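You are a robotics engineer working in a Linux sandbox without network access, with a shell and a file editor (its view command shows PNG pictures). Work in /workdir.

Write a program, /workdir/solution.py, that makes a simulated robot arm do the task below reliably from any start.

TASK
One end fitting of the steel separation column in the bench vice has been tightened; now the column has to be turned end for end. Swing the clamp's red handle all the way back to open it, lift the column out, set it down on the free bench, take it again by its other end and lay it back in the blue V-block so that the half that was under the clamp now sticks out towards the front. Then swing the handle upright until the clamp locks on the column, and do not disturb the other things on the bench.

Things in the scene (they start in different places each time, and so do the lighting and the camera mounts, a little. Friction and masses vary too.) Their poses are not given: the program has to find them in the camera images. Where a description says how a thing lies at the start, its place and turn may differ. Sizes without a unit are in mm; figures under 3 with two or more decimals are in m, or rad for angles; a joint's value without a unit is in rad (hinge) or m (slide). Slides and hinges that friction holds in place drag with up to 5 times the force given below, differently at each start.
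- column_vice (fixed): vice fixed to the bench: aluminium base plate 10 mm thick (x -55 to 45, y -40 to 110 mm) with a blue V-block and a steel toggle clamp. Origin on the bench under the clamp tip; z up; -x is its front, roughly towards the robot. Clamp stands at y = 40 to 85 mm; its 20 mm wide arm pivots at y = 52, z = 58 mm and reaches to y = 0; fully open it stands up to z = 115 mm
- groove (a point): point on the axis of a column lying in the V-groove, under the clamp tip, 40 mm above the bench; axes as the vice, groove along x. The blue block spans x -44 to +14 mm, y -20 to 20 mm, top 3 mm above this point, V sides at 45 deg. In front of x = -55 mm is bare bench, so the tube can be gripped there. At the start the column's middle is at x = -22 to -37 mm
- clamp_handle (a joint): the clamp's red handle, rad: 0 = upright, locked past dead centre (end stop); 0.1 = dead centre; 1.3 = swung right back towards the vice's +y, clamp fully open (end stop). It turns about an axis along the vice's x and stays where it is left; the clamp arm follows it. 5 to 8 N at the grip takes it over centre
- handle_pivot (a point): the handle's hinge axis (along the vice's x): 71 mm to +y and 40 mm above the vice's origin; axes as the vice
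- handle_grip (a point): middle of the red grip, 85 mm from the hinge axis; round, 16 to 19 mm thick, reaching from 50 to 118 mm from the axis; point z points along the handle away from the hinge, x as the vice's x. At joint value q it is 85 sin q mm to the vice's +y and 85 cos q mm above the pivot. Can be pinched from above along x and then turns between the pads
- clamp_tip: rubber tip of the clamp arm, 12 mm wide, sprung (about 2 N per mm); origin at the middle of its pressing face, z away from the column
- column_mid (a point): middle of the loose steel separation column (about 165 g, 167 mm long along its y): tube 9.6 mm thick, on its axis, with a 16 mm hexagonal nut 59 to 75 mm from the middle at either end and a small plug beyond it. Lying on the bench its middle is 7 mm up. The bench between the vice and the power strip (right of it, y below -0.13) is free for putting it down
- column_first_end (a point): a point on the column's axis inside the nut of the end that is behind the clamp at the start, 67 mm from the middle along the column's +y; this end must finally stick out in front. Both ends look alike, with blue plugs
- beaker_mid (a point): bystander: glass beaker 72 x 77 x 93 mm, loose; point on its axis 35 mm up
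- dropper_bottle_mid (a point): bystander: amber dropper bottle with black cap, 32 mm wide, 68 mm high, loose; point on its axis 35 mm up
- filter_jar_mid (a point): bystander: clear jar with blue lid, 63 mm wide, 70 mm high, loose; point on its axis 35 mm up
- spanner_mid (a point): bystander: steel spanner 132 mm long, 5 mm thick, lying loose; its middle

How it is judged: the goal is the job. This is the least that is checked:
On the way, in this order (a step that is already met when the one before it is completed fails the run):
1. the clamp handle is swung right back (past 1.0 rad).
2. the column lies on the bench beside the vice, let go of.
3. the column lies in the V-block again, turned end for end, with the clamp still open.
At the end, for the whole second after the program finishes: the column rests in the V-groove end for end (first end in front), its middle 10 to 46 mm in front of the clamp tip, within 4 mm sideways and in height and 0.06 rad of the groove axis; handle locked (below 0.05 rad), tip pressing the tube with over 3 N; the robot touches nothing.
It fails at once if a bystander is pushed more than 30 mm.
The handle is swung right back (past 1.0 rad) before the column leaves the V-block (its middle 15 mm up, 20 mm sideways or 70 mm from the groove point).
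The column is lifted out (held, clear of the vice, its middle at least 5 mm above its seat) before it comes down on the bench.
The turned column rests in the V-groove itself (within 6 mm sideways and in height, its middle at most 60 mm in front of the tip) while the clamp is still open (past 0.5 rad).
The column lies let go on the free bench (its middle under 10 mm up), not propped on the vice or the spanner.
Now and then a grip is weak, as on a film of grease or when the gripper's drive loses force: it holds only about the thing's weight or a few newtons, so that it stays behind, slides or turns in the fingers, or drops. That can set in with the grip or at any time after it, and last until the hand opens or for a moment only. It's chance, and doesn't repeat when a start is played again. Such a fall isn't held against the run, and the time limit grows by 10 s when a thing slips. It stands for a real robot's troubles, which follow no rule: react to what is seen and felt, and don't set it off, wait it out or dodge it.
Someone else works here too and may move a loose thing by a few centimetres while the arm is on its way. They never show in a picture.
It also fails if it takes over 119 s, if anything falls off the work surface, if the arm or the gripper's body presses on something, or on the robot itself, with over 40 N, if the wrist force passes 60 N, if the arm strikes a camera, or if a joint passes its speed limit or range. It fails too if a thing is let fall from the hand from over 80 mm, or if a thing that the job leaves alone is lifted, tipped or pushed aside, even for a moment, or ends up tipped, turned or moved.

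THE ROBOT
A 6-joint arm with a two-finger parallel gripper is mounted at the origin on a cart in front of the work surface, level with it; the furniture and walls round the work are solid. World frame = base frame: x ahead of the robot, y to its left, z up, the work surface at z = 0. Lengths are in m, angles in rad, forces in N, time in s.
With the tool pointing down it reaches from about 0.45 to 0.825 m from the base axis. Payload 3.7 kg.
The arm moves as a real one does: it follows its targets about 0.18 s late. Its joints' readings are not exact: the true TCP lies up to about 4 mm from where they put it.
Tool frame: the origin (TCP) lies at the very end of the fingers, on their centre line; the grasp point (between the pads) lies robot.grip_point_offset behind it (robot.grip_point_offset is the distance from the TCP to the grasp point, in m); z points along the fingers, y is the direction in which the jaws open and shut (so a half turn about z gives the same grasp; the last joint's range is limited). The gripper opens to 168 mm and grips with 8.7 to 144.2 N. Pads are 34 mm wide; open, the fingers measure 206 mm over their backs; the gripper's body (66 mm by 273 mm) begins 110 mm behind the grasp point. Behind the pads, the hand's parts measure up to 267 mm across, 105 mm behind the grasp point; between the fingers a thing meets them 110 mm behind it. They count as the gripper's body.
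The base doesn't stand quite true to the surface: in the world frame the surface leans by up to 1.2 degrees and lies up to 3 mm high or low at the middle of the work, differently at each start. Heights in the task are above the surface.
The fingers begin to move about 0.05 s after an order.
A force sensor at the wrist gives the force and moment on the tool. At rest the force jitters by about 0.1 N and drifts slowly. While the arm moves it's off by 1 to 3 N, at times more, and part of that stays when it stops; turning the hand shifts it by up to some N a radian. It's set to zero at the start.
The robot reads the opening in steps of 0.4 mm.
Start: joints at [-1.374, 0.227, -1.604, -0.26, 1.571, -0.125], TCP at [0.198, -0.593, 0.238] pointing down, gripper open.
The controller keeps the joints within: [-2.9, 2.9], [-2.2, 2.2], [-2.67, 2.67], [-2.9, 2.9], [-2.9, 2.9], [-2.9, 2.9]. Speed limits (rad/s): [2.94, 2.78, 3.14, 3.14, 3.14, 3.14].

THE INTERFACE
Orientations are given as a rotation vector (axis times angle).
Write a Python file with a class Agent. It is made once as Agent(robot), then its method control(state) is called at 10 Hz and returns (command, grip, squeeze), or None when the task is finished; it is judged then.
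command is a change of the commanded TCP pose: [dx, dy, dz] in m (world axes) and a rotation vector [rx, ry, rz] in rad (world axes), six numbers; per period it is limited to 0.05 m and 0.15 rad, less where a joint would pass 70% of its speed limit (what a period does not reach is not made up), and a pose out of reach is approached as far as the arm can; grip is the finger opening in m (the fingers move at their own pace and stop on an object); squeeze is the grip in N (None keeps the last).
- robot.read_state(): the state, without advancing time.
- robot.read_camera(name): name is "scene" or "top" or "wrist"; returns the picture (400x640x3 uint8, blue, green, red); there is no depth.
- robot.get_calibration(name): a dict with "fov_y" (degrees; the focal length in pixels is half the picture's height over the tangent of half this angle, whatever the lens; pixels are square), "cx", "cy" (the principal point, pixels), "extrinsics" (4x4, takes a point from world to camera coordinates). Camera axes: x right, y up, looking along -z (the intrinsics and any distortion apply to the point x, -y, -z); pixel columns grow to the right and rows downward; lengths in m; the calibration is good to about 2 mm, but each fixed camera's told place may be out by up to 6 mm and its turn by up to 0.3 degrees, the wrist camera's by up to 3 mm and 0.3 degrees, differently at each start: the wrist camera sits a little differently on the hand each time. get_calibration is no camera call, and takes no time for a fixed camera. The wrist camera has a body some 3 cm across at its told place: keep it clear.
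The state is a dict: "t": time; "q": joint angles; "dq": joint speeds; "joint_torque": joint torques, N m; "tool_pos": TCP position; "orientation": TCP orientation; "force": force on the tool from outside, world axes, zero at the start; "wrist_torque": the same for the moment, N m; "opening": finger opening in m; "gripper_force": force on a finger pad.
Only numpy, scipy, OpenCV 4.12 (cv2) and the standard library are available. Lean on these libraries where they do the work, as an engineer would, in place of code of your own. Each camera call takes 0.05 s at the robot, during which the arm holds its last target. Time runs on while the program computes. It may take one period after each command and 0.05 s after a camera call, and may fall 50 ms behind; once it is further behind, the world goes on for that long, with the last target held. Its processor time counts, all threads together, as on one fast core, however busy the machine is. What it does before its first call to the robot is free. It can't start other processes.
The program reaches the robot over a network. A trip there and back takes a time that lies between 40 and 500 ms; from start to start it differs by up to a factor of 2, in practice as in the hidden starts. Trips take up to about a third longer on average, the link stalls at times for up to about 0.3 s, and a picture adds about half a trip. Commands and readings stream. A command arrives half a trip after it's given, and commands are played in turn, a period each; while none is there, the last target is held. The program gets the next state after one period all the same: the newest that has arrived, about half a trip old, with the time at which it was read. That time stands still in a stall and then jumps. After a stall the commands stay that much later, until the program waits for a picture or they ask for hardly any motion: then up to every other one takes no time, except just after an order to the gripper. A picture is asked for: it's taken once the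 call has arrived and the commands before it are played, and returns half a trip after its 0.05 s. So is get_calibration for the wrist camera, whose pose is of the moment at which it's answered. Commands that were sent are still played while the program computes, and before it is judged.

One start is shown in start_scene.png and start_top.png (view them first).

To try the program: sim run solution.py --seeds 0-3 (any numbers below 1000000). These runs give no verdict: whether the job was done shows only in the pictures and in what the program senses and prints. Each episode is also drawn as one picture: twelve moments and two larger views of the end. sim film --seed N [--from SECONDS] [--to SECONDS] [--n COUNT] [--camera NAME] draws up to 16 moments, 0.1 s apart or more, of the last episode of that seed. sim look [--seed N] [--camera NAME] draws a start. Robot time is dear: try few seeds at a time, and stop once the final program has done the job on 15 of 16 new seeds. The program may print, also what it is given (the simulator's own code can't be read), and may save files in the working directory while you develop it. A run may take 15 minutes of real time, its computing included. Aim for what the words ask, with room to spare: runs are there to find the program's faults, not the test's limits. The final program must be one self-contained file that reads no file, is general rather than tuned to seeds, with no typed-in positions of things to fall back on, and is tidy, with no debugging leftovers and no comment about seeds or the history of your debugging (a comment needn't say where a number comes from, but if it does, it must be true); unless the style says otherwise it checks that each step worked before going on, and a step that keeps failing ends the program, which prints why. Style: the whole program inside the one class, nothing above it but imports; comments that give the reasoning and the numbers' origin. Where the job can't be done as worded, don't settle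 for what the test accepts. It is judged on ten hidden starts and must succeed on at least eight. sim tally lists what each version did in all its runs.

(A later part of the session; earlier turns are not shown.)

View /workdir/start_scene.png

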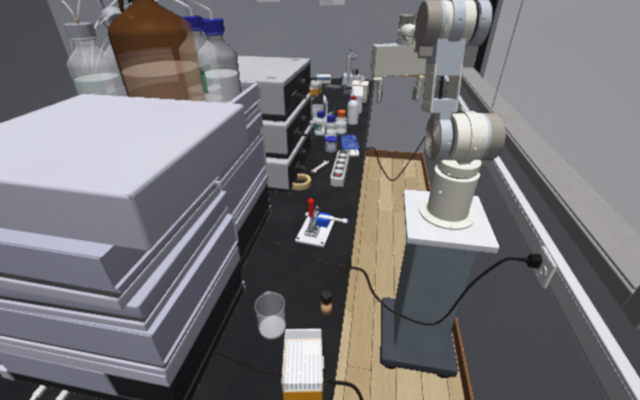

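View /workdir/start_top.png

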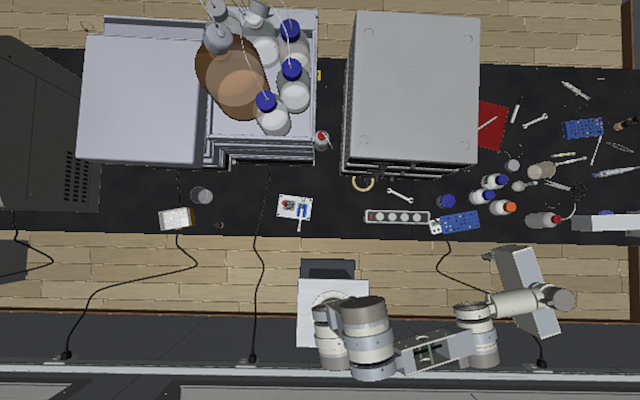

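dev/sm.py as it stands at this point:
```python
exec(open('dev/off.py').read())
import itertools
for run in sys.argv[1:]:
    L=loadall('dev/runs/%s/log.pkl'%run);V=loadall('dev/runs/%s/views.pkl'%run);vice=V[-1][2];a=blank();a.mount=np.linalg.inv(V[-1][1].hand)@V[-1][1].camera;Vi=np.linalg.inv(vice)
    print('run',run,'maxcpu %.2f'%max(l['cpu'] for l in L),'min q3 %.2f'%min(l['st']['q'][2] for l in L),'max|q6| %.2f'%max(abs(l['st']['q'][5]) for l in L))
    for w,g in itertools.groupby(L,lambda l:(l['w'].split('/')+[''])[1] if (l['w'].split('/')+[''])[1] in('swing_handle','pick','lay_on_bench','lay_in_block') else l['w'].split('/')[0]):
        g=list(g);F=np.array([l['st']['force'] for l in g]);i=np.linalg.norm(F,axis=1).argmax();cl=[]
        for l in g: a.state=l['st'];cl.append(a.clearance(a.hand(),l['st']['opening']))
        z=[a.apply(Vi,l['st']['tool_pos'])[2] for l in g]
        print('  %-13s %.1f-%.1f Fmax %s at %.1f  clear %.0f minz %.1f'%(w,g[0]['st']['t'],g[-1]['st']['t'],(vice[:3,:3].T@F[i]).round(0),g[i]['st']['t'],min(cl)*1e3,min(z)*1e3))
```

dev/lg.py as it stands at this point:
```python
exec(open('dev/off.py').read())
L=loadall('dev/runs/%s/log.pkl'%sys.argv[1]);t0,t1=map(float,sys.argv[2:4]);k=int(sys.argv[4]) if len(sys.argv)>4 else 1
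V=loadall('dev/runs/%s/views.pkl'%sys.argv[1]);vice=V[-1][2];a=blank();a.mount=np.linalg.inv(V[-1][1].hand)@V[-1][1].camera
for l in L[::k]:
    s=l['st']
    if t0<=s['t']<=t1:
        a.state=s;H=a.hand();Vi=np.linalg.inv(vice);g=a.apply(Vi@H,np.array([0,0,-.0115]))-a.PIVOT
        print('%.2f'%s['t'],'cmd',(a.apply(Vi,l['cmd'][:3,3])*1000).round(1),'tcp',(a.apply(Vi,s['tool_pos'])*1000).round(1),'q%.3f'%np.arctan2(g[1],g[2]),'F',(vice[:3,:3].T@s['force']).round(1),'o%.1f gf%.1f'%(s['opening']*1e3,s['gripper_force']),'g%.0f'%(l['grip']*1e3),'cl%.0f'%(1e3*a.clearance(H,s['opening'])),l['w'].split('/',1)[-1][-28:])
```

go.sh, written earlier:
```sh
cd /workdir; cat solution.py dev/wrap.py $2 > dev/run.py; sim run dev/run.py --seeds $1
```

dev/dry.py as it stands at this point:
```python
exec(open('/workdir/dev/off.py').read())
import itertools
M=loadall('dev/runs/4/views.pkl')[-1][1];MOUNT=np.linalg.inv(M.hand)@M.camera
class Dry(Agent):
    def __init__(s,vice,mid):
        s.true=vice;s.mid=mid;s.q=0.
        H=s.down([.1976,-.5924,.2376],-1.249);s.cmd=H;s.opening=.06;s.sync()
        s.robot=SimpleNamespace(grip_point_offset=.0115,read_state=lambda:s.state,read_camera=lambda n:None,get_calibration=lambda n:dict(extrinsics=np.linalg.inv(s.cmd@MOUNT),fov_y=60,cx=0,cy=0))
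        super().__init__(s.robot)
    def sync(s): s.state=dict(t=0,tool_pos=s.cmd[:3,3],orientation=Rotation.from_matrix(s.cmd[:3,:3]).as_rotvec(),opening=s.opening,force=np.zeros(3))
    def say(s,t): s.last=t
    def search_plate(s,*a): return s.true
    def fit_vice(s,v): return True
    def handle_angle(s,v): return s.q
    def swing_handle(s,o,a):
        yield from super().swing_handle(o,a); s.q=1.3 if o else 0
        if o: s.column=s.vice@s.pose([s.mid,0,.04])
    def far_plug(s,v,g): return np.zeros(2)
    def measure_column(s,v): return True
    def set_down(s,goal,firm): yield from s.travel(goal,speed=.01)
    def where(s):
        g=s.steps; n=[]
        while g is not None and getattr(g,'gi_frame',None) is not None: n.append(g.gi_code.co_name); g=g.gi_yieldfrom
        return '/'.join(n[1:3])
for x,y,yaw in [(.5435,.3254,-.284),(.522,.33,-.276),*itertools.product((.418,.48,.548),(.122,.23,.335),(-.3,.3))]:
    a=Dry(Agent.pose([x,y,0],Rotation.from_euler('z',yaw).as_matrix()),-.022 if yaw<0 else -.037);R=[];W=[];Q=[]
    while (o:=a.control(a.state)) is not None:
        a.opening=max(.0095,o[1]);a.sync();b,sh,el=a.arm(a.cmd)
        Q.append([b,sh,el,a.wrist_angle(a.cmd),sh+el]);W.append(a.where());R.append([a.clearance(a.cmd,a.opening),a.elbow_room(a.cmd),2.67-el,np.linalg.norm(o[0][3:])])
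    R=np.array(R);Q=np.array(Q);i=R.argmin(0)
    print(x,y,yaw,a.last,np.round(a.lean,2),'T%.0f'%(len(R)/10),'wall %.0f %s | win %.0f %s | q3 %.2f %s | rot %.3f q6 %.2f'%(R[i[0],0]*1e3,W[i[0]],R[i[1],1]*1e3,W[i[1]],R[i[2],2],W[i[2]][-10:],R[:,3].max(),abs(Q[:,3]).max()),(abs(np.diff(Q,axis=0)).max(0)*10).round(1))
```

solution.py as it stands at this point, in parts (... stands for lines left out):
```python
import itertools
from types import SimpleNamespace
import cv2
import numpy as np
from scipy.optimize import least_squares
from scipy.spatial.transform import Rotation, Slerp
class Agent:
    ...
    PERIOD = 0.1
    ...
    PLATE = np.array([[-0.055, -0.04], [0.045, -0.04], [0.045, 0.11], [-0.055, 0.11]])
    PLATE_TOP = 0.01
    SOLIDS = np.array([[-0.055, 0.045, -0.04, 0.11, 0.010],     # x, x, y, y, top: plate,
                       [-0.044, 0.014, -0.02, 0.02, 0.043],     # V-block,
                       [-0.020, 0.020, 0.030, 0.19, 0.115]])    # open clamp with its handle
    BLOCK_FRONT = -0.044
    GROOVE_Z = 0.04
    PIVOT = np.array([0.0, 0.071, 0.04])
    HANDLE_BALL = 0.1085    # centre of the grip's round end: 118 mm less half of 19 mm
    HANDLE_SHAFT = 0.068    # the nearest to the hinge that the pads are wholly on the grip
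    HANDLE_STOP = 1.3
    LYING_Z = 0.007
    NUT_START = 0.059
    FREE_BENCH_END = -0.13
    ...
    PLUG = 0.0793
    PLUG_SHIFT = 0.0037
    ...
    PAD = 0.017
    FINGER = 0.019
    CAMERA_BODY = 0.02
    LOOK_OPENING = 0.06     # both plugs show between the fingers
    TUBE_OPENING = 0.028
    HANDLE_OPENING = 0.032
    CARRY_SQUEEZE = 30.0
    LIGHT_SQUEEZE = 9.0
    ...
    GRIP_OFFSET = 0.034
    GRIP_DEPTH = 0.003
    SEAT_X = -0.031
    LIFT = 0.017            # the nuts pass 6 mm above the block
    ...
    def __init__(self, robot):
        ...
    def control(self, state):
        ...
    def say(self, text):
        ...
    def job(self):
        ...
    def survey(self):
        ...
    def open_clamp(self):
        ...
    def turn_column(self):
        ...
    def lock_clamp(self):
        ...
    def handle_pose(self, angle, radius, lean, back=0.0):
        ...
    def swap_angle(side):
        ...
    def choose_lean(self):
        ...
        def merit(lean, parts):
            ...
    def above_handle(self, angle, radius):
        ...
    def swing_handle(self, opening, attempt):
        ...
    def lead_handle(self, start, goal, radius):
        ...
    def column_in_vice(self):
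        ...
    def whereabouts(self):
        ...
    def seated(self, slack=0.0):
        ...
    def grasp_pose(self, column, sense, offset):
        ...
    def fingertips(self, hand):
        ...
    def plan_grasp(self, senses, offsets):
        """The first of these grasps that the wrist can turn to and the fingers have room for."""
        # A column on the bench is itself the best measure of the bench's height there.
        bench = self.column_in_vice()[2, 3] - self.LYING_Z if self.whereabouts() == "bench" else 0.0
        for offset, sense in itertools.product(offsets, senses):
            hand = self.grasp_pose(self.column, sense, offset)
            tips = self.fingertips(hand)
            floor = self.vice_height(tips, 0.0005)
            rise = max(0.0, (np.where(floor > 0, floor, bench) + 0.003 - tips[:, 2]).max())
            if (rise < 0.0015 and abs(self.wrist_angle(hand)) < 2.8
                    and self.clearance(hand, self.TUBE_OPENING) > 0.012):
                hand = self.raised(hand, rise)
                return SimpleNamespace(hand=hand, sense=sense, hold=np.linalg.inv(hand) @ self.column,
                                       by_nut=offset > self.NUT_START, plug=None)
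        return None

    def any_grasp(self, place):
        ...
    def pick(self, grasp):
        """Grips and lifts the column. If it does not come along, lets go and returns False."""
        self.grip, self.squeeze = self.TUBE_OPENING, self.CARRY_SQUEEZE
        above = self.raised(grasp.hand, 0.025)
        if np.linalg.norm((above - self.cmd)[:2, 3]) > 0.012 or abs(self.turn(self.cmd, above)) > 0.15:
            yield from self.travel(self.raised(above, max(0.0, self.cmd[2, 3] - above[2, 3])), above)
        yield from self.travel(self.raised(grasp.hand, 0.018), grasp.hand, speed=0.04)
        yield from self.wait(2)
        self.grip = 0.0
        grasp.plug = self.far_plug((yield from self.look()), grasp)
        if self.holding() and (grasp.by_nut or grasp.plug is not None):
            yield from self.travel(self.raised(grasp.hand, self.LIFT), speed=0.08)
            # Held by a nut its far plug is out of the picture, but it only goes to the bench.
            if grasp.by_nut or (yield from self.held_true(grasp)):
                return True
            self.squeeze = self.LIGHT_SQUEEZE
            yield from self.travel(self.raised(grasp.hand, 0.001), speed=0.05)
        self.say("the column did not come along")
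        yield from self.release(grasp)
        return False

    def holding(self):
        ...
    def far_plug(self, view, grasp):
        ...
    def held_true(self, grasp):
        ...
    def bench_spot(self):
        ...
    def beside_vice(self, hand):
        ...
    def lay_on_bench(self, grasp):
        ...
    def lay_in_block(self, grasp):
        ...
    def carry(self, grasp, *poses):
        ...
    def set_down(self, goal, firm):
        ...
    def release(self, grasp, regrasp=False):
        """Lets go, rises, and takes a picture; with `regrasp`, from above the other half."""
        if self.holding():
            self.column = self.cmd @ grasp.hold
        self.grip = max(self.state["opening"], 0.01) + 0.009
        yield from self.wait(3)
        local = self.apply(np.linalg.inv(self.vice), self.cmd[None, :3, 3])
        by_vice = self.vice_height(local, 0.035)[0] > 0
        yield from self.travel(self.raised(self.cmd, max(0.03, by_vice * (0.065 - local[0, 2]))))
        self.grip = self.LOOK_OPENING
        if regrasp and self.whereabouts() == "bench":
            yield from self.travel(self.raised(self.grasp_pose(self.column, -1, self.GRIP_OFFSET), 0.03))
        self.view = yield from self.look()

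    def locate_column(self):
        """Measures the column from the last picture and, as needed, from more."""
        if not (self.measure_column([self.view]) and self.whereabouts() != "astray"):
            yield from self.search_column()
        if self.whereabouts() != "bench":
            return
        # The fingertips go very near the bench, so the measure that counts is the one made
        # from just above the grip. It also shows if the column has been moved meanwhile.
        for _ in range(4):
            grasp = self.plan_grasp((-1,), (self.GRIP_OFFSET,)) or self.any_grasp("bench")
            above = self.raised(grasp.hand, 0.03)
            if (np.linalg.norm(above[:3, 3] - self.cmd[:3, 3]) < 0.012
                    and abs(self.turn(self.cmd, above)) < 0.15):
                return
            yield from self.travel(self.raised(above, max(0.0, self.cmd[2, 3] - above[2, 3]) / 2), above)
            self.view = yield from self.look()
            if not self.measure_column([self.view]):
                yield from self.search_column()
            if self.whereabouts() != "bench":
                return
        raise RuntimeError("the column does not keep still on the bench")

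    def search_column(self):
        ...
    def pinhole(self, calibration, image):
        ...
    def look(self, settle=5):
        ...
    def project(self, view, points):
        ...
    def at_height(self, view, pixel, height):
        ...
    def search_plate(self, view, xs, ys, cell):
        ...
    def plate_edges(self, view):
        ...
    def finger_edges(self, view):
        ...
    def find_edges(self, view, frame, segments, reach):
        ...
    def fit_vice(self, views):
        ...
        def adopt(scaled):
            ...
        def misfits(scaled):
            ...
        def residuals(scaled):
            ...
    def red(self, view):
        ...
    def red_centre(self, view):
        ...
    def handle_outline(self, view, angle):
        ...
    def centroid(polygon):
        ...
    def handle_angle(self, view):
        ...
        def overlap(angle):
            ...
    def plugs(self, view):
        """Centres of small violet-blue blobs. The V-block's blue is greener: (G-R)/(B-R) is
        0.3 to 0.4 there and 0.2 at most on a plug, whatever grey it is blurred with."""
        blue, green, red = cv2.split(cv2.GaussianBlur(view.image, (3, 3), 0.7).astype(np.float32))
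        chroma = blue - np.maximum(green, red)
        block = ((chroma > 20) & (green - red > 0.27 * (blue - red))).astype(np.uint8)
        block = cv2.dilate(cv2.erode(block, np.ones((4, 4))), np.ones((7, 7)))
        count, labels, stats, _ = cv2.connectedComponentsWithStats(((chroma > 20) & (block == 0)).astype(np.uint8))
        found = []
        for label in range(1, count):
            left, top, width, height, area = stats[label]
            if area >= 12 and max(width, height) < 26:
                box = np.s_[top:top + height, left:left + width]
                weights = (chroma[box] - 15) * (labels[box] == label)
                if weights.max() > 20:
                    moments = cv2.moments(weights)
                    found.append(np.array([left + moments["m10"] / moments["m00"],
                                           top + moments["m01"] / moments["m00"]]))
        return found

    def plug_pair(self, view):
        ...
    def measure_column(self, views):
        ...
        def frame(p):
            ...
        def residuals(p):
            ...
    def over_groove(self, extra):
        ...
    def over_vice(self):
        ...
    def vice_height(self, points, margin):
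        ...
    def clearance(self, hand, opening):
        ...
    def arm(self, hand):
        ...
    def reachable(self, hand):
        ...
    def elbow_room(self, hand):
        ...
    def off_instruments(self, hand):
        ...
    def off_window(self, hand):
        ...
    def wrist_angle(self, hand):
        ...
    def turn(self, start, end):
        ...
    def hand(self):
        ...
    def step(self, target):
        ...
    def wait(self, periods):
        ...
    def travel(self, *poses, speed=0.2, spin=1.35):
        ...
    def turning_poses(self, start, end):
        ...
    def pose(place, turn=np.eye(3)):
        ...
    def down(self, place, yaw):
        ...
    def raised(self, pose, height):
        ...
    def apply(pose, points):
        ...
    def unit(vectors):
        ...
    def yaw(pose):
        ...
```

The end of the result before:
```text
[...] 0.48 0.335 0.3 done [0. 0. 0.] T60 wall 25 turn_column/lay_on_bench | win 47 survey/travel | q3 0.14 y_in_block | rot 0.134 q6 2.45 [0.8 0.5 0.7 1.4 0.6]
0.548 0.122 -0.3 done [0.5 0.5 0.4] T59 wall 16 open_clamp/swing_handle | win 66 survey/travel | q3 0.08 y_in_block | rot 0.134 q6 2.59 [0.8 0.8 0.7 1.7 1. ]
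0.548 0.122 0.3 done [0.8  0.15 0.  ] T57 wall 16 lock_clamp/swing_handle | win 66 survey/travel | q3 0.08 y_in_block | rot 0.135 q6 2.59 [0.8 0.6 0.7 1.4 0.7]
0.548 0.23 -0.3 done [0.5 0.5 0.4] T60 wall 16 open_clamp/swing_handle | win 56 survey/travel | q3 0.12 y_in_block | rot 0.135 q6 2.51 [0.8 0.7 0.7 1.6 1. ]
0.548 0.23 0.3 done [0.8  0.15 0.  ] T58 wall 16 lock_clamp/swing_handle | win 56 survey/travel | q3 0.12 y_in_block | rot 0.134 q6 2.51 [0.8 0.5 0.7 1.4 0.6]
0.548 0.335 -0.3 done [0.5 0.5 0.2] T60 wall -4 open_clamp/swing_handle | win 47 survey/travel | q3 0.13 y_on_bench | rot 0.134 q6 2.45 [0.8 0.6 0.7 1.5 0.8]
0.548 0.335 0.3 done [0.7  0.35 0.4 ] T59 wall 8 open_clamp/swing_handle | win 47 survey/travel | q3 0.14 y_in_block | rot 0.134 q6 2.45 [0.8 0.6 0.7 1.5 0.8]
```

```bash
cd /workdir; python3 - <<'E'
s=open('dev/dry.py').read()
s=s.replace("np.linalg.norm(o[0][3:])])","np.linalg.norm(o[0][3:]),*body(a)])")
s=s.replace("for x,y,yaw in [","""PT=np.array([[x,0,.048] for x in np.linspace(-.12,.06,10)]+[[x,y,.115] for x in(-.012,.012) for y in(.015,.06)])
def body(a):
    p=a.apply(np.linalg.inv(a.cmd)@a.true,PT);d=np.linalg.norm(np.maximum(0,abs(p-[0,0,-.16])-[.033,.137,.04]),axis=1).min()
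    c=a.apply(a.cmd,np.array([[x,y,-.121] for x in(-.033,.033) for y in(-.137,.137)]));c=c[c[:,2].argmin()]
    return d,c[2],c[0],c[1]
for x,y,yaw in [""")
s=s[:s.index("    print(x,y,yaw")]+"    print(x,y,yaw,np.round(a.lean,2),'body-vice %.0f %s; lowest %.0f at %.2f %.2f'%(R[i[4],4]*1e3,W[i[4]],R[i[5],5]*1e3,*R[i[5],6:8]))\n"
open('dev/dry2.py','w').write(s)
E
python3 dev/dry2.py
(cat dev/inj.py; echo "Agent.PLAN=[('lay_on_bench/carry',lambda p:p[1]<-.15),('lock_clamp/swing_handle/lead',lambda p:p[2]>.115)]") > dev/i2.py
sed -i "s/s.hold=4;/s.hold=4 if 'handle' not in name else 14;/" dev/i2.py
bash dev/go.sh 28 dev/i2.py | grep -v plug;  bash dev/go.sh 43 dev/i1.py | grep -v plug; python3 dev/sm.py 11 12
```

```text
0.5435 0.3254 -0.284 [0.5 0.5 0.2] body-vice 37 open_clamp/swing_handle; lowest 72 at 0.40 0.46
0.522 0.33 -0.276 [0.35 0.35 0.4 ] body-vice 23 open_clamp/swing_handle; lowest 87 at 0.38 0.44
0.418 0.122 -0.3 [0. 0. 0.] body-vice 34 turn_column/lay_in_block; lowest 120 at 0.56 0.08
0.418 0.122 0.3 [0. 0. 0.] body-vice 39 turn_column/lay_in_block; lowest 122 at 0.36 -0.12
0.418 0.23 -0.3 [0. 0. 0.] body-vice 45 turn_column/pick; lowest 125 at 0.50 0.17
0.418 0.23 0.3 [0. 0. 0.] body-vice 47 turn_column/lay_in_block; lowest 125 at 0.51 0.17
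0.418 0.335 -0.3 [0.  0.  0.2] body-vice 45 turn_column/pick; lowest 125 at 0.50 0.20
0.418 0.335 0.3 [0. 0. 0.] body-vice 47 turn_column/lay_in_block; lowest 125 at 0.51 0.19
0.48 0.122 -0.3 [0.   0.15 0.2 ] body-vice 10 turn_column/lay_on_bench; lowest 125 at 0.50 0.13
0.48 0.122 0.3 [0. 0. 0.] body-vice 24 turn_column/lay_on_bench; lowest 125 at 0.51 0.13
0.48 0.23 -0.3 [0.   0.15 0.2 ] body-vice 42 open_clamp/swing_handle; lowest 125 at 0.50 0.17
0.48 0.23 0.3 [0. 0. 0.] body-vice 47 turn_column/lay_in_block; lowest 125 at 0.51 0.17
0.48 0.335 -0.3 [0.   0.15 0.2 ] body-vice 42 open_clamp/swing_handle; lowest 125 at 0.50 0.20
0.48 0.335 0.3 [0. 0. 0.] body-vice 47 turn_column/lay_in_block; lowest 125 at 0.51 0.19
0.548 0.122 -0.3 [0.5 0.5 0.4] body-vice 23 open_clamp/swing_handle; lowest 60 at 0.41 0.24
0.548 0.122 0.3 [0.8  0.15 0.  ] body-vice 23 turn_column/lay_on_bench; lowest 125 at 0.51 0.13
0.548 0.23 -0.3 [0.5 0.5 0.4] body-vice 23 open_clamp/swing_handle; lowest 60 at 0.41 0.35
0.548 0.23 0.3 [0.8  0.15 0.  ] body-vice 47 turn_column/lay_in_block; lowest 125 at 0.51 0.17
0.548 0.335 -0.3 [0.5 0.5 0.2] body-vice 37 open_clamp/swing_handle; lowest 71 at 0.41 0.47
0.548 0.335 0.3 [0.7  0.35 0.4 ] body-vice 39 open_clamp/swing_handle; lowest 99 at 0.36 0.37
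seed 28: ran (79.03 s, 0.22 s of it while the program computed)
  peaks (forces smoothed over 0.04 s; joint_speed as a share of its limit): {'wrist_N': 32.19, 'joint_speed': 0.45}
  printed:
    /workdir/dev/runs/11
    fit True [-0.7  1.7 -2.8] 1.0093 [-0.006 -0.   ]
    lean [0.5 0.5 0.2] handle -0.0
     10.1 s  vice at [0.5435 0.3254 0.0006], yaw -0.284
     23.6 s  handle at 1.298 rad
     23.6 s  column: groove, middle [-0.0361  0.0001  0.04  ] in the vice's frame
    INJECT lay_on_bench/carry [-0.059 -0.157  0.042] 28.6
     29.4 s  the column has dropped
     31.5 s  searching for the column
     40.5 s  column: bench, middle [-0.0307 -0.145   0.0064] in the vice's frame
     56.6 s  column: groove, middle [-0.0312  0.0003  0.0403] in the vice's frame
    INJECT lock_clamp/swing_handle/lead [0.005 0.142 0.115] 64.9
     70.7 s  handle at 0.088 rad
     77.6 s  handle at -0.000 rad
     77.6 s  done
seed 28 drawn, picture: /workdir/pics/film_15_28.png
1 run
seed 43: stopped at 34.55 s: the force at the wrist passed 60 N (34.55 s, 0.19 s of it while the program computed)
  peaks (forces smoothed over 0.04 s; joint_speed as a share of its limit): {'wrist_N': 61.39, 'joint_speed': 0.39}
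  printed:
    /workdir/dev/runs/12
    fit True [-1.5 -0.2 -2. ] 1.0129 [-0.     0.007]
    lean [0. 0. 0.] handle -0.0
      9.5 s  vice at [ 0.44    0.1269 -0.0021], yaw 0.206
     23.1 s  handle at 1.285 rad
     23.1 s  column: groove, middle [-0.0286  0.      0.0398] in the vice's frame
    INJECT lay_on_bench/carry [-0.052 -0.039  0.054] 27.6
     28.4 s  the column has dropped
     32.7 s  column: bench, middle [-0.0255 -0.0612  0.0043] in the vice's frame
seed 43 drawn, picture: /workdir/pics/film_16_43.png
1 run
run 11 maxcpu 0.14 min q3 -2.53 max|q6| 2.55
  survey        0.0-9.6 Fmax [-3. -0.  2.] at 1.5  clear 39 minz 67.7
  swing_handle  9.7-20.0 Fmax [ -4. -10.  19.] at 18.6  clear 7 minz 45.3
  open_clamp    20.1-23.1 Fmax [0. 0. 3.] at 21.8  clear 22 minz 68.6
  pick          23.2-27.1 Fmax [3. 6. 1.] at 26.6  clear 57 minz 37.2
  lay_on_bench  27.2-31.0 Fmax [-1. -2. -2.] at 28.6  clear 62 minz 21.6
  turn_column   31.1-40.0 Fmax [-1.  2.  1.] at 38.6  clear 41 minz 35.0
  pick          40.1-44.0 Fmax [-2. -1.  6.] at 43.1  clear 70 minz 3.6
  lay_in_block  44.1-56.1 Fmax [-0.  1.  3.] at 54.8  clear 57 minz 17.9
  lock_clamp    56.2-57.9 Fmax [ 1. -1. -0.] at 57.4  clear 57 minz 67.0
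  swing_handle  58.0-68.2 Fmax [-29.   6.  15.] at 67.0  clear 8 minz 50.0
  lock_clamp    68.3-70.2 Fmax [-1. -1.  1.] at 68.6  clear 24 minz 175.8
  swing_handle  70.2-75.1 Fmax [ 6. 20. -5.] at 74.2  clear 13 minz 138.1
  lock_clamp    75.2-77.2 Fmax [-2.  1.  1.] at 76.3  clear 24 minz 175.9
                77.3-77.3 Fmax [-0.  0.  0.] at 77.3  clear 69 minz 184.8
run 12 maxcpu 0.12 min q3 -2.61 max|q6| 1.51
  survey        0.0-8.9 Fmax [-2. -2. -1.] at 1.4  clear 38 minz 69.9
  swing_handle  9.0-19.6 Fmax [-11.  -4.  18.] at 18.4  clear 90 minz 43.8
  open_clamp    19.7-22.6 Fmax [-3. -0. -1.] at 21.5  clear 103 minz 71.8
  pick          22.7-26.7 Fmax [-2. -0. -3.] at 26.6  clear 158 minz 37.2
  lay_on_bench  26.7-30.0 Fmax [-1.  1. -2.] at 27.8  clear 54 minz 30.8
  turn_column   30.2-32.2 Fmax [-1.  1. -1.] at 31.9  clear 55 minz 36.5
  pick          32.3-34.4 Fmax [-2.  0. -1.] at 34.1  clear 129 minz 4.2
```

```bash
cd /workdir; python3 dev/lg.py 12 33.3 35 | cut -c1-130; python3 - <<'E'
exec(open('/workdir/dev/off.py').read())
V=loadall('dev/runs/12/views.pkl');a=blank();ims=[]
for t,v,vice,col,q in V[-2:]:
    a.vice=vice;a.column=col;print(t,a.plugs(v),a.measure_column([v]),a.column_in_vice()[:3,[0,3]].T,(np.linalg.inv(vice)@v.hand)[:3,[0,2,3]].T)
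    ims.append(cv2.resize(v.image[:330,200:480],None,fx=2.7,fy=2.7,interpolation=cv2.INTER_CUBIC))
cv2.imwrite('dev/o.png',np.hstack(ims))
E
```

View /workdir/dev/o.png

```text
33.42 cmd [-92.2 -56.9  17.5] tcp [-90.5 -56.8  33.1] q-1.535 F [-1.4  0.2  0.1] o28.0 gf0.0 g28 cl129 pick/travel
33.52 cmd [-92.3 -56.9  13.7] tcp [-90.8 -56.7  31. ] q-1.552 F [-1.  -0.1  0.3] o28.0 gf0.0 g28 cl129 pick/travel
33.62 cmd [-92.4 -56.9  10.3] tcp [-91.2 -56.7  28.2] q-1.574 F [-1.1  0.5  0.4] o28.0 gf0.0 g28 cl130 pick/travel
33.73 cmd [-92.4 -56.9   7.6] tcp [-91.6 -56.6  24.6] q-1.602 F [-1.2 -0.  -0.2] o28.0 gf0.0 g28 cl130 pick/travel
33.80 cmd [-92.4 -56.9   5.4] tcp [-91.9 -56.6  22.2] q-1.621 F [-1.4  0.6  1. ] o28.0 gf0.0 g28 cl130 pick/travel
33.92 cmd [-92.4 -56.8   3.8] tcp [-92.2 -56.7  17.8] q-1.655 F [-1.2  0.5 -0.4] o28.0 gf0.0 g28 cl130 pick/travel
34.02 cmd [-92.4 -56.8   2.9] tcp [-92.4 -56.8  13.9] q-1.685 F [-1.4 -0.2 -0.5] o28.0 gf0.0 g28 cl130 pick/travel
34.12 cmd [-92.4 -56.8   2.6] tcp [-92.6 -56.8  10.8] q-1.709 F [-1.8  0.  -0.8] o28.0 gf0.0 g28 cl130 pick/travel
34.17 cmd [-92.4 -56.8   2.6] tcp [-92.6 -56.8   9.1] q-1.722 F [-1.3  0.2 -0.4] o28.0 gf0.0 g28 cl130 pick/wait
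34.33 cmd [-92.4 -56.8   2.6] tcp [-92.6 -56.8   5.7] q-1.748 F [-0.9 -0.1  0.1] o28.0 gf0.0 g28 cl130 pick/wait
34.42 cmd [-92.4 -56.8   2.6] tcp [-92.5 -56.8   4.2] q-1.759 F [-1.2  0.3  1.1] o28.0 gf0.7 g0 cl130 pick/look/look/wait
30.575 [array([229.4627, 166.2779]), array([350.8268, 303.3922])] True [[ 0.998  -0.0627  0.    ]
 [-0.0234 -0.0608  0.0077]] [[ 0.7449 -0.6659 -0.0403]
 [-0.0322  0.0245 -0.9992]
 [-0.0336 -0.1089  0.0605]]
32.7333 [array([356.5707,   1.3036]), array([346.5029, 236.649 ])] True [[ 0.9979 -0.065   0.    ]
 [-0.0255 -0.0612  0.0043]] [[ 0.9897 -0.0614 -0.1293]
 [-0.1291  0.0079 -0.9916]
 [-0.0902 -0.0569  0.036 ]]
```

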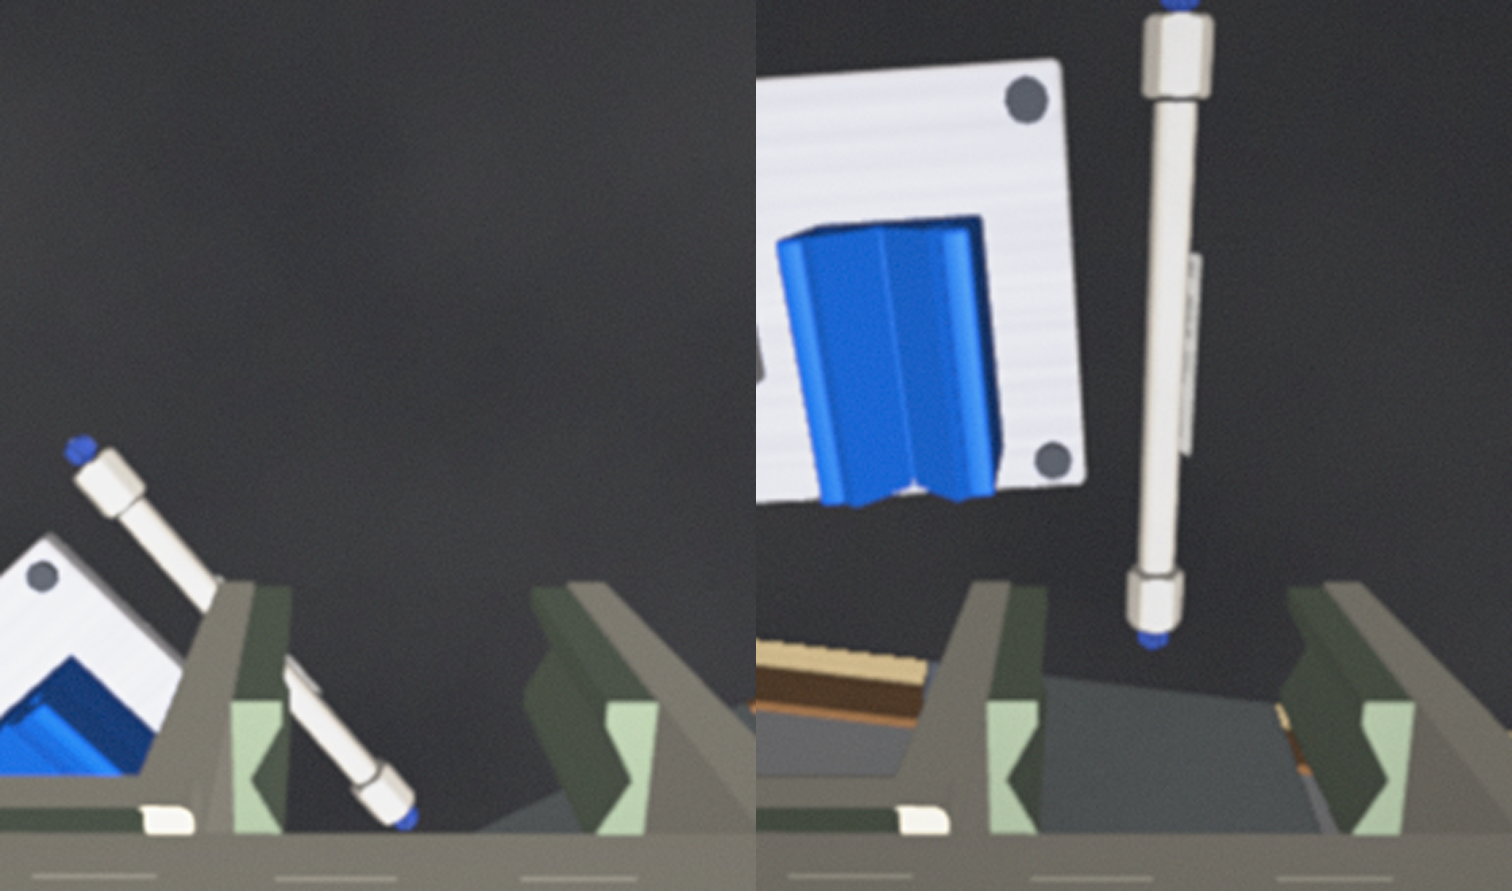

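```bash
cd /workdir; python3 - <<'E'
exec(open('dev/ed.py').read());e=Ed()
e.r("            if area >= 12 and max(width, height) < 26:","            whole = top > 0 and left > 0 and left + width < labels.shape[1]\n            if whole and area >= 12 and max(width, height) < 26:")
e.r("""        # A column on the bench is itself the best measure of the bench's height there.
        bench = self.column_in_vice()[2, 3] - self.LYING_Z if self.whereabouts() == "bench" else 0.0
""","""        # A column on the bench shows the bench's height there. It agrees with the vice's plane
        # to about 1 mm; anything lower is not trusted, as the fingertips would strike.
        bench = 0.0
        if self.whereabouts() == "bench":
            bench = max(self.column_in_vice()[2, 3] - self.LYING_Z, -0.001)
""")
e.r("if (rise < 0.0015 and","if (rise < 0.0025 and")
e.between("        local = self.apply(np.linalg.inv(self.vice), self.cmd[None","    def locate_column",'''        yield from self.travel(self.viewpoint(self.cmd))
        self.grip = self.LOOK_OPENING
        if regrasp and self.whereabouts() == "bench":
            yield from self.travel(self.viewpoint(self.grasp_pose(self.column, -1, self.GRIP_OFFSET)))
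        self.view = yield from self.look()

    def viewpoint(self, hand):
        """30 mm above this pose; by the vice, also high enough to open the fingers over the block."""
        local = self.apply(np.linalg.inv(self.vice), hand[None, :3, 3])
        by_vice = self.vice_height(local, 0.035)[0] > 0
        return self.raised(hand, max(0.03, by_vice * (0.065 - local[0, 2])))

''')
e.r("            above = self.raised(grasp.hand, 0.03)\n","            above = self.viewpoint(self.grasp_pose(self.column, grasp.sense, self.GRIP_OFFSET))\n")
e.r("            yield from self.travel(self.raised(above, max(0.0, self.cmd[2, 3] - above[2, 3]) / 2), above)\n","""            height = max(self.cmd[2, 3], above[2, 3])
            yield from self.travel(self.raised(self.cmd, height - self.cmd[2, 3]),
                                   self.raised(above, (height - above[2, 3]) / 2), above)
""")
e.r("        yield from self.travel(self.raised(grasp.hand, 0.018), grasp.hand, speed=0.04)\n","        yield from self.travel(self.raised(grasp.hand, 0.018), grasp.hand, speed=0.04)\n")
e.save()
E
bash dev/go.sh 43 dev/i1.py | grep -v plug; bash dev/go.sh 100-103 | grep -v "plug\|drawn"; python3 dev/sm.py 13
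```

```text
seed 43: ran (97.95 s, 0.2 s of it while the program computed)
  peaks (forces smoothed over 0.04 s; joint_speed as a share of its limit): {'wrist_N': 20.34, 'joint_speed': 0.45}
  printed:
    /workdir/dev/runs/13
    fit True [-1.5 -0.2 -2. ] 1.0129 [-0.     0.007]
    lean [0. 0. 0.] handle -0.0
      9.5 s  vice at [ 0.44    0.1269 -0.0021], yaw 0.206
     23.1 s  handle at 1.285 rad
     23.1 s  column: groove, middle [-0.0286  0.      0.0398] in the vice's frame
    INJECT lay_on_bench/carry [-0.052 -0.039  0.054] 27.6
     28.4 s  the column has dropped
     32.7 s  column: bench, middle [-0.0235 -0.0607  0.0074] in the vice's frame
     37.0 s  the column has dropped
     39.2 s  searching for the column
     46.4 s  column: bench, middle [-0.0244 -0.0614  0.0068] in the vice's frame
     58.6 s  column: bench, middle [-0.0138 -0.1414  0.0078] in the vice's frame
    INJECT lay_in_block/carry [-0.036 -0.089  0.059] 66.4
     67.2 s  the column has dropped
     71.6 s  column: bench, middle [ 0.0015 -0.0968  0.0072] in the vice's frame
     82.4 s  column: groove, middle [-0.0303 -0.      0.0407] in the vice's frame
     96.5 s  handle at -0.003 rad
     96.5 s  done
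seed 43 drawn, picture: /workdir/pics/film_17_43.png
1 run
seed 100: ran (72.08 s, 0.22 s of it while the program computed)
  peaks (forces smoothed over 0.04 s; joint_speed as a share of its limit): {'wrist_N': 23.06, 'joint_speed': 0.44}
  printed:
    /workdir/dev/runs/16
    fit True [ 2.1  0.2 -1.8] 1.0111 [0.017 0.004]
    lean [0. 0. 0.] handle -0.0
     10.1 s  vice at [ 0.4538  0.2365 -0.0035], yaw -0.188
     23.8 s  handle at 1.292 rad
     23.8 s  column: groove, middle [-0.0266 -0.0001  0.0388] in the vice's frame
     40.0 s  column: bench, middle [ 0.0404 -0.2034  0.0063] in the vice's frame
     56.4 s  column: groove, middle [-0.0308  0.0003  0.0394] in the vice's frame
     70.6 s  handle at -0.000 rad
     70.6 s  done
seed 101: stopped at 42.23 s: the force at the wrist passed 60 N (42.23 s, 0.23 s of it while the program computed)
  peaks (forces smoothed over 0.04 s; joint_speed as a share of its limit): {'wrist_N': 61.32, 'joint_speed': 0.43}
  printed:
    /workdir/dev/runs/17
    fit True [ 1.7  0.1 -1.6] 1.0101 [-0.016  0.007]
    lean [0.65 0.3  0.  ] handle 0.002
      9.5 s  vice at [ 0.5407  0.1622 -0.005 ], yaw 0.055
     22.8 s  handle at 1.286 rad
     22.8 s  column: groove, middle [-0.033  0.     0.04 ] in the vice's frame
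     37.2 s  column: bench, middle [-0.0949 -0.1624  0.0074] in the vice's frame
seed 102: ran (69.74 s, 0.23 s of it while the program computed)
  peaks (forces smoothed over 0.04 s; joint_speed as a share of its limit): {'wrist_N': 25.94, 'joint_speed': 0.44}
  printed:
    /workdir/dev/runs/14
    fit True [-1.   0.4 -4.2] 1.0092 [ 0.005 -0.009]
    lean [0. 0. 0.] handle 0.0
      9.6 s  vice at [ 0.4633  0.2255 -0.0034], yaw -0.119
     23.2 s  handle at 1.303 rad
     23.2 s  column: groove, middle [-0.0269  0.      0.0395] in the vice's frame
     38.6 s  column: bench, middle [ 0.0159 -0.2002  0.0067] in the vice's frame
     54.2 s  column: groove, middle [-0.0308  0.0002  0.0396] in the vice's frame
     68.4 s  handle at -0.001 rad
     68.4 s  done
seed 103: ran (79.46 s, 0.22 s of it while the program computed)
  peaks (forces smoothed over 0.04 s; joint_speed as a share of its limit): {'wrist_N': 33.21, 'joint_speed': 0.43}
  printed:
    /workdir/dev/runs/15
    fit True [ 1.2 -1.4 -2. ] 1.0077 [-0.03  -0.002]
    lean [0. 0. 0.] handle -0.002
      9.4 s  vice at [ 0.4385  0.1682 -0.0046], yaw 0.220
     23.0 s  handle at 1.372 rad
     23.0 s  column: groove, middle [-0.0233 -0.0005  0.0406] in the vice's frame
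     40.0 s  column: bench, middle [-0.0214 -0.1741  0.0048] in the vice's frame
     47.6 s  the column has shifted in the fingers
     51.9 s  column: bench, middle [-0.0023 -0.1013  0.0076] in the vice's frame
     64.1 s  column: groove, middle [-0.031  -0.0003  0.0416] in the vice's frame
     78.0 s  handle at -0.005 rad
     78.0 s  done
4 run
run 13 maxcpu 0.14 min q3 -2.61 max|q6| 2.60
  survey        0.0-8.9 Fmax [-2. -2. -1.] at 1.4  clear 38 minz 69.9
  swing_handle  9.0-19.6 Fmax [-11.  -3.  18.] at 18.2  clear 90 minz 43.8
  open_clamp    19.7-22.6 Fmax [-3. -1. -1.] at 21.5  clear 103 minz 71.4
  pick          22.7-26.7 Fmax [-2. -0. -3.] at 26.6  clear 158 minz 37.2
  lay_on_bench  26.7-30.0 Fmax [-1.  1. -2.] at 27.8  clear 54 minz 30.8
  turn_column   30.2-32.2 Fmax [-1.  0.  2.] at 31.7  clear 55 minz 60.3
  pick          32.3-37.0 Fmax [-0.  1. 10.] at 37.0  clear 117 minz 5.7
  lay_on_bench  37.0-38.7 Fmax [-1.  0.  1.] at 38.6  clear 127 minz 14.7
  turn_column   38.8-45.8 Fmax [-1.  0.  2.] at 45.1  clear 95 minz 64.6
  pick          45.9-50.6 Fmax [-1.  0.  6.] at 50.0  clear 118 minz 5.3
  lay_on_bench  50.7-58.0 Fmax [-0. -0. -3.] at 52.1  clear 30 minz 10.5
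  pick          58.1-62.2 Fmax [-3. -0.  5.] at 61.5  clear 41 minz 5.0
  lay_in_block  62.3-68.9 Fmax [-1.  0. -4.] at 65.7  clear 23 minz 19.2
  turn_column   69.0-71.1 Fmax [-1.  2.  1.] at 70.0  clear 77 minz 34.5
  pick          71.2-75.2 Fmax [-3.  1.  6.] at 74.5  clear 77 minz 4.4
  lay_in_block  75.3-81.9 Fmax [-7.  1.  6.] at 80.5  clear 67 minz 18.8
  lock_clamp    82.0-83.6 Fmax [-1.  1. -1.] at 83.1  clear 159 minz 70.9
  swing_handle  83.7-93.7 Fmax [16.  3. -9.] at 87.5  clear 90 minz 48.7
  lock_clamp    93.8-96.0 Fmax [-3.  0.  0.] at 95.6  clear 89 minz 166.0
                96.1-96.1 Fmax [-1.  0. -0.] at 96.1  clear 148 minz 185.6
```

```bash
cd /workdir; python3 dev/sm.py 15 17; python3 dev/lg.py 17 39 43 2| cut -c1-140; python3 dev/lg.py 15 44 48.5 3 | cut -c1-130; python3 dev/lg.py 13 35 37.3 2 | cut -c1-130; python3 - <<'E'
exec(open('/workdir/dev/off.py').read())
a=blank();views,a.vice,a.told_mount,a.told_focal=pickle.load(open('dev/runs/15/fit.pkl','rb'));a.fit_vice(views);ims=[]
for v in views:
    im=cv2.resize(v.image,None,fx=3,fy=3,interpolation=cv2.INTER_CUBIC);c=a.project(v,a.apply(a.vice,np.array([0,.04,.01])))
    for fr,sg in((a.vice,a.plate_edges(v)),(v.true_hand,a.finger_edges(v))):
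        P,px,n=a.find_edges(v,fr,sg,3);r=((px-a.project(v,a.apply(fr,P)))*n).sum(1);print(np.round([np.median(x) for x in np.array_split(r,8)],2))
        for p,e in zip(px,r): cv2.circle(im,tuple(((p+.5)*3).astype(int)),2,(0,200,0) if abs(e)<.7 else (0,0,255),-1)
    cv2.polylines(im,[((a.handle_outline(v,0)+.5)*3).astype(np.int32)],True,(255,255,0))
    x=int(max(0,c[0]*3-350));ims.append(im[:900,x:x+640])
cv2.imwrite('dev/o.png',np.hstack(ims))
E
ls pics | grep 101
```

View /workdir/dev/o.png

```text
run 15 maxcpu 0.18 min q3 -2.61 max|q6| 2.57
  survey        0.0-8.9 Fmax [-1.  3. -2.] at 5.9  clear 33 minz 73.9
  swing_handle  9.0-19.6 Fmax [ 30.   1. -17.] at 12.3  clear 99 minz 43.6
  open_clamp    19.7-22.6 Fmax [ 0.  2. -2.] at 21.9  clear 113 minz 75.8
  pick          22.7-26.5 Fmax [ 3. -2.  3.] at 25.9  clear 169 minz 37.2
  lay_on_bench  26.6-39.5 Fmax [-6.  2. 12.] at 35.2  clear 30 minz 2.8
  pick          39.6-43.6 Fmax [-3.  1.  5.] at 42.9  clear 48 minz 2.2
  lay_in_block  43.6-51.3 Fmax [-0.  0. -4.] at 45.9  clear 23 minz 8.3
  pick          51.4-55.5 Fmax [-2.  2.  6.] at 54.6  clear 90 minz 4.8
  lay_in_block  55.6-63.5 Fmax [-2. -2.  4.] at 62.2  clear 90 minz 18.9
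  lock_clamp    63.6-65.3 Fmax [-1.  2. -2.] at 64.8  clear 169 minz 69.0
  swing_handle  65.3-75.3 Fmax [ 27.   4. -17.] at 73.5  clear 98 minz 47.7
  lock_clamp    75.3-77.5 Fmax [-1.  2. -0.] at 77.0  clear 101 minz 167.0
                77.6-77.6 Fmax [-0.  1. -0.] at 77.6  clear 153 minz 183.1
run 17 maxcpu 0.18 min q3 -2.56 max|q6| 2.56
  survey        0.0-8.8 Fmax [-1. -1.  4.] at 1.6  clear 32 minz 73.8
  swing_handle  9.1-19.3 Fmax [-6. -5. 21.] at 17.6  clear 16 minz 44.0
  open_clamp    19.4-22.3 Fmax [-0. -3.  1.] at 19.5  clear 40 minz 68.1
  pick          22.4-26.3 Fmax [-1. -1. -3.] at 26.0  clear 70 minz 37.2
  lay_on_bench  26.3-36.8 Fmax [-8.  2. 14.] at 32.6  clear 30 minz 5.6
  pick          36.9-42.1 Fmax [-2. -2.  6.] at 39.8  clear 49 minz 4.7
39.04 cmd [ -72.6 -188.1    4.4] tcp [ -72.5 -188.1    4.8] q-1.662 F [ 0.7 -2.3 -0.3] o28.0 gf0.0 g0 cl49 pick/look/look/wait
39.24 cmd [ -72.6 -188.1    4.4] tcp [ -72.4 -188.1    4.8] q-1.662 F [ 0.8 -2.4 -0.3] o15.0 gf0.0 g0 cl49 pick/look/look/wait
39.80 cmd [ -72.6 -188.1    6.3] tcp [ -72.4 -188.1    4.7] q-1.662 F [-1.6 -2.3  5.6] o9.0 gf30.0 g0 cl49 pick/travel
40.02 cmd [ -72.5 -188.1   11.5] tcp [ -72.4 -188.1    4.7] q-1.662 F [-1.6 -2.2  5.6] o9.0 gf30.0 g0 cl49 pick/travel
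40.21 cmd [ -72.4 -188.2   17.2] tcp [ -73.  -187.9    4.9] q-1.662 F [ 0.7 -2.4 -2.1] o9.0 gf30.0 g0 cl50 pick/travel
40.41 cmd [ -72.3 -188.2   21. ] tcp [ -72.9 -188.     9.5] q-1.644 F [ 0.5 -3.   1.3] o7.1 gf3.8 g0 cl49 pick/travel
40.62 cmd [ -72.3 -188.2   21.4] tcp [ -72.8 -188.    15.3] q-1.622 F [ 0.8 -1.6  0.5] o0.4 gf0.0 g0 cl50 ick/held_true/look/look/wait
40.82 cmd [ -72.3 -188.2   21.1] tcp [ -72.5 -188.1   19.7] q-1.605 F [ 1.2 -1.8  0.2] o0.4 gf0.0 g0 cl49 pick/travel
41.33 cmd [ -72.4 -188.2   18.4] tcp [ -72.5 -188.1   21.3] q-1.599 F [ 1.3 -1.9  0.2] o0.4 gf0.0 g0 cl49 pick/travel
41.58 cmd [ -72.5 -188.2   13.4] tcp [ -72.4 -188.2   21.4] q-1.598 F [ 1.4 -2.   0.1] o0.4 gf0.0 g0 cl49 pick/travel
41.77 cmd [ -72.5 -188.1    8.4] tcp [ -71.8 -188.3   20.3] q-1.602 F [ 1.3 -2.3  0.4] o0.4 gf0.0 g0 cl49 pick/travel
41.93 cmd [ -72.6 -188.1    5.8] tcp [ -71.8 -188.3   16.9] q-1.615 F [ 1.2 -1.5  0.2] o0.4 gf0.0 g0 cl49 pick/travel
44.29 cmd [ -16.4 -200.2   19.4] tcp [  -3.2 -203.1   18.9] q-1.606 F [-1.2  0.3 -1.9] o9.0 gf30.0 g0 cl48 lay_in_block/carry
44.58 cmd [ -38.4 -195.3   20.1] tcp [  -5.4 -202.6   19.2] q-1.605 F [-0.9  0.2 -1.5] o9.0 gf30.0 g0 cl50 lay_in_block/carry
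44.90 cmd [ -47.6 -193.3   20.3] tcp [ -25.  -198.3   19.9] q-1.603 F [-1.   0.5 -1.8] o9.0 gf30.0 g0 cl57 lay_in_block/carry
45.20 cmd [ -52.3 -192.2   20.5] tcp [ -43.6 -194.2   20.6] q-1.601 F [-2.1  1.2 -0.5] o9.0 gf30.0 g0 cl44 lay_in_block/carry
45.48 cmd [ -58.6 -190.8   20.7] tcp [ -48.8 -193.7   21. ] q-1.599 F [-1.9  0.5 -0.8] o9.0 gf30.0 g0 cl42 lay_in_block/carry
45.78 cmd [ -56.  -191.4   20.6] tcp [ -54.2 -192.4   21.1] q-1.599 F [-0.1  0.9 -2.6] o9.0 gf30.0 g0 cl23 lay_in_block/carry
46.08 cmd [ -46.9 -179.3   25.6] tcp [ -58.7 -191.2   20.9] q-1.600 F [-0.9  2.2 -1.8] o9.0 gf30.0 g0 cl31 lay_in_block/carry
46.39 cmd [ -39.2 -140.1   40.8] tcp [ -54.8 -190.    21.2] q-1.599 F [ 0.3 -0.6 -2.9] o9.0 gf30.0 g0 cl40 lay_in_block/carry
46.69 cmd [ -35.1 -107.9   53.1] tcp [ -46.2 -169.5   29. ] q-1.569 F [-0.7  0.2 -2.5] o9.0 gf30.0 g0 cl62 lay_in_block/carry
46.98 cmd [ -34.3 -101.7   55.5] tcp [ -38.5 -130.4   44.9] q-1.490 F [-0.5  2.5 -1.5] o9.0 gf30.0 g0 cl75 ock/held_true/look/look
47.75 cmd [ -34.3 -101.7   54.5] tcp [ -34.5 -102.    55.2] q-1.418 F [-0.3  0.8 -1.7] o9.0 gf30.0 g0 cl90 lay_in_block/set_down
48.04 cmd [ -34.4 -101.7   49.3] tcp [ -34.3 -101.7   55.4] q-1.416 F [-0.2  0.7 -1.8] o9.3 gf9.0 g0 cl90 lay_in_block/set_down
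48.34 cmd [ -34.7 -101.7   40.6] tcp [ -33.3 -101.9   53.7] q-1.426 F [ 0.2  0.6 -1.4] o9.3 gf9.0 g0 cl90 lay_in_block/set_down
35.08 cmd [-90.4 -56.5   5.6] tcp [-90.7 -56.4   9.4] q-1.720 F [-0.8 -0.1 -0.4] o28.0 gf0.0 g28 cl129 pick/wait
35.33 cmd [-90.4 -56.5   5.6] tcp [-90.4 -56.4   6.3] q-1.744 F [-0.8  0.4 -0.3] o28.0 gf0.0 g0 cl129 pick/look/look/wait
35.49 cmd [-90.4 -56.5   5.6] tcp [-90.3 -56.5   5.9] q-1.747 F [-1.   0.6 -0.3] o28.0 gf0.0 g0 cl129 pick/look/look/wait
35.69 cmd [-90.4 -56.5   6.1] tcp [-90.2 -56.5   5.9] q-1.747 F [-1.1  0.7  0.4] o13.5 gf30.0 g0 cl129 pick/travel
36.33 cmd [-90.4 -56.5   9.9] tcp [-90.3 -56.5   5.7] q-1.748 F [-0.9 -0.1  0.7] o14.2 gf10.3 g0 cl129 pick/travel
36.52 cmd [-90.4 -56.5  15.5] tcp [-90.3 -56.5   5.7] q-1.748 F [-0.7  0.   0.6] o14.2 gf10.3 g0 cl129 pick/travel
36.74 cmd [-90.4 -56.6  20.7] tcp [-91.8 -56.1   7. ] q-1.739 F [-0.9  0.3 -0.1] o14.2 gf10.3 g0 cl130 pick/travel
36.95 cmd [-90.4 -56.6  22.6] tcp [-89.9 -56.4  13. ] q-1.693 F [-0.3  1.  10. ] o7.1 gf10.2 g0 cl129 pick/travel
37.11 cmd [-89.2 -57.7  22.6] tcp [-90.6 -56.3  16.9] q-1.662 F [-1.1  0.1  0.1] o0.4 gf0.0 g19 cl130 lay_on_bench/release/wait
37.30 cmd [-89.2 -57.7  22.6] tcp [-90.2 -56.6  21.3] q-1.628 F [-0.5 -0.  -0.1] o0.4 gf0.0 g19 cl129 lay_on_bench/release/wait
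[ 0.46  0.04 -0.14 -0.25 -0.17 -0.07 -0.06  0.03]
[-0.34 -0.18 -0.23 -0.2  -0.15 -0.32 -0.18 -0.17]
[-0.67 -0.4  -0.07 -0.07 -0.47 -1.27 -0.17 -0.23]
[-0.37 -0.26 -0.11 -0.27 -0.23 -0.2  -0.25 -0.18]
[-0.25  0.02  0.04 -0.19 -0.31 -0.53 -0.22 -0.47]
[-0.38 -0.3  -0.19 -0.19 -0.23 -0.11 -0.12 -0.14]
film_21_101.png
```

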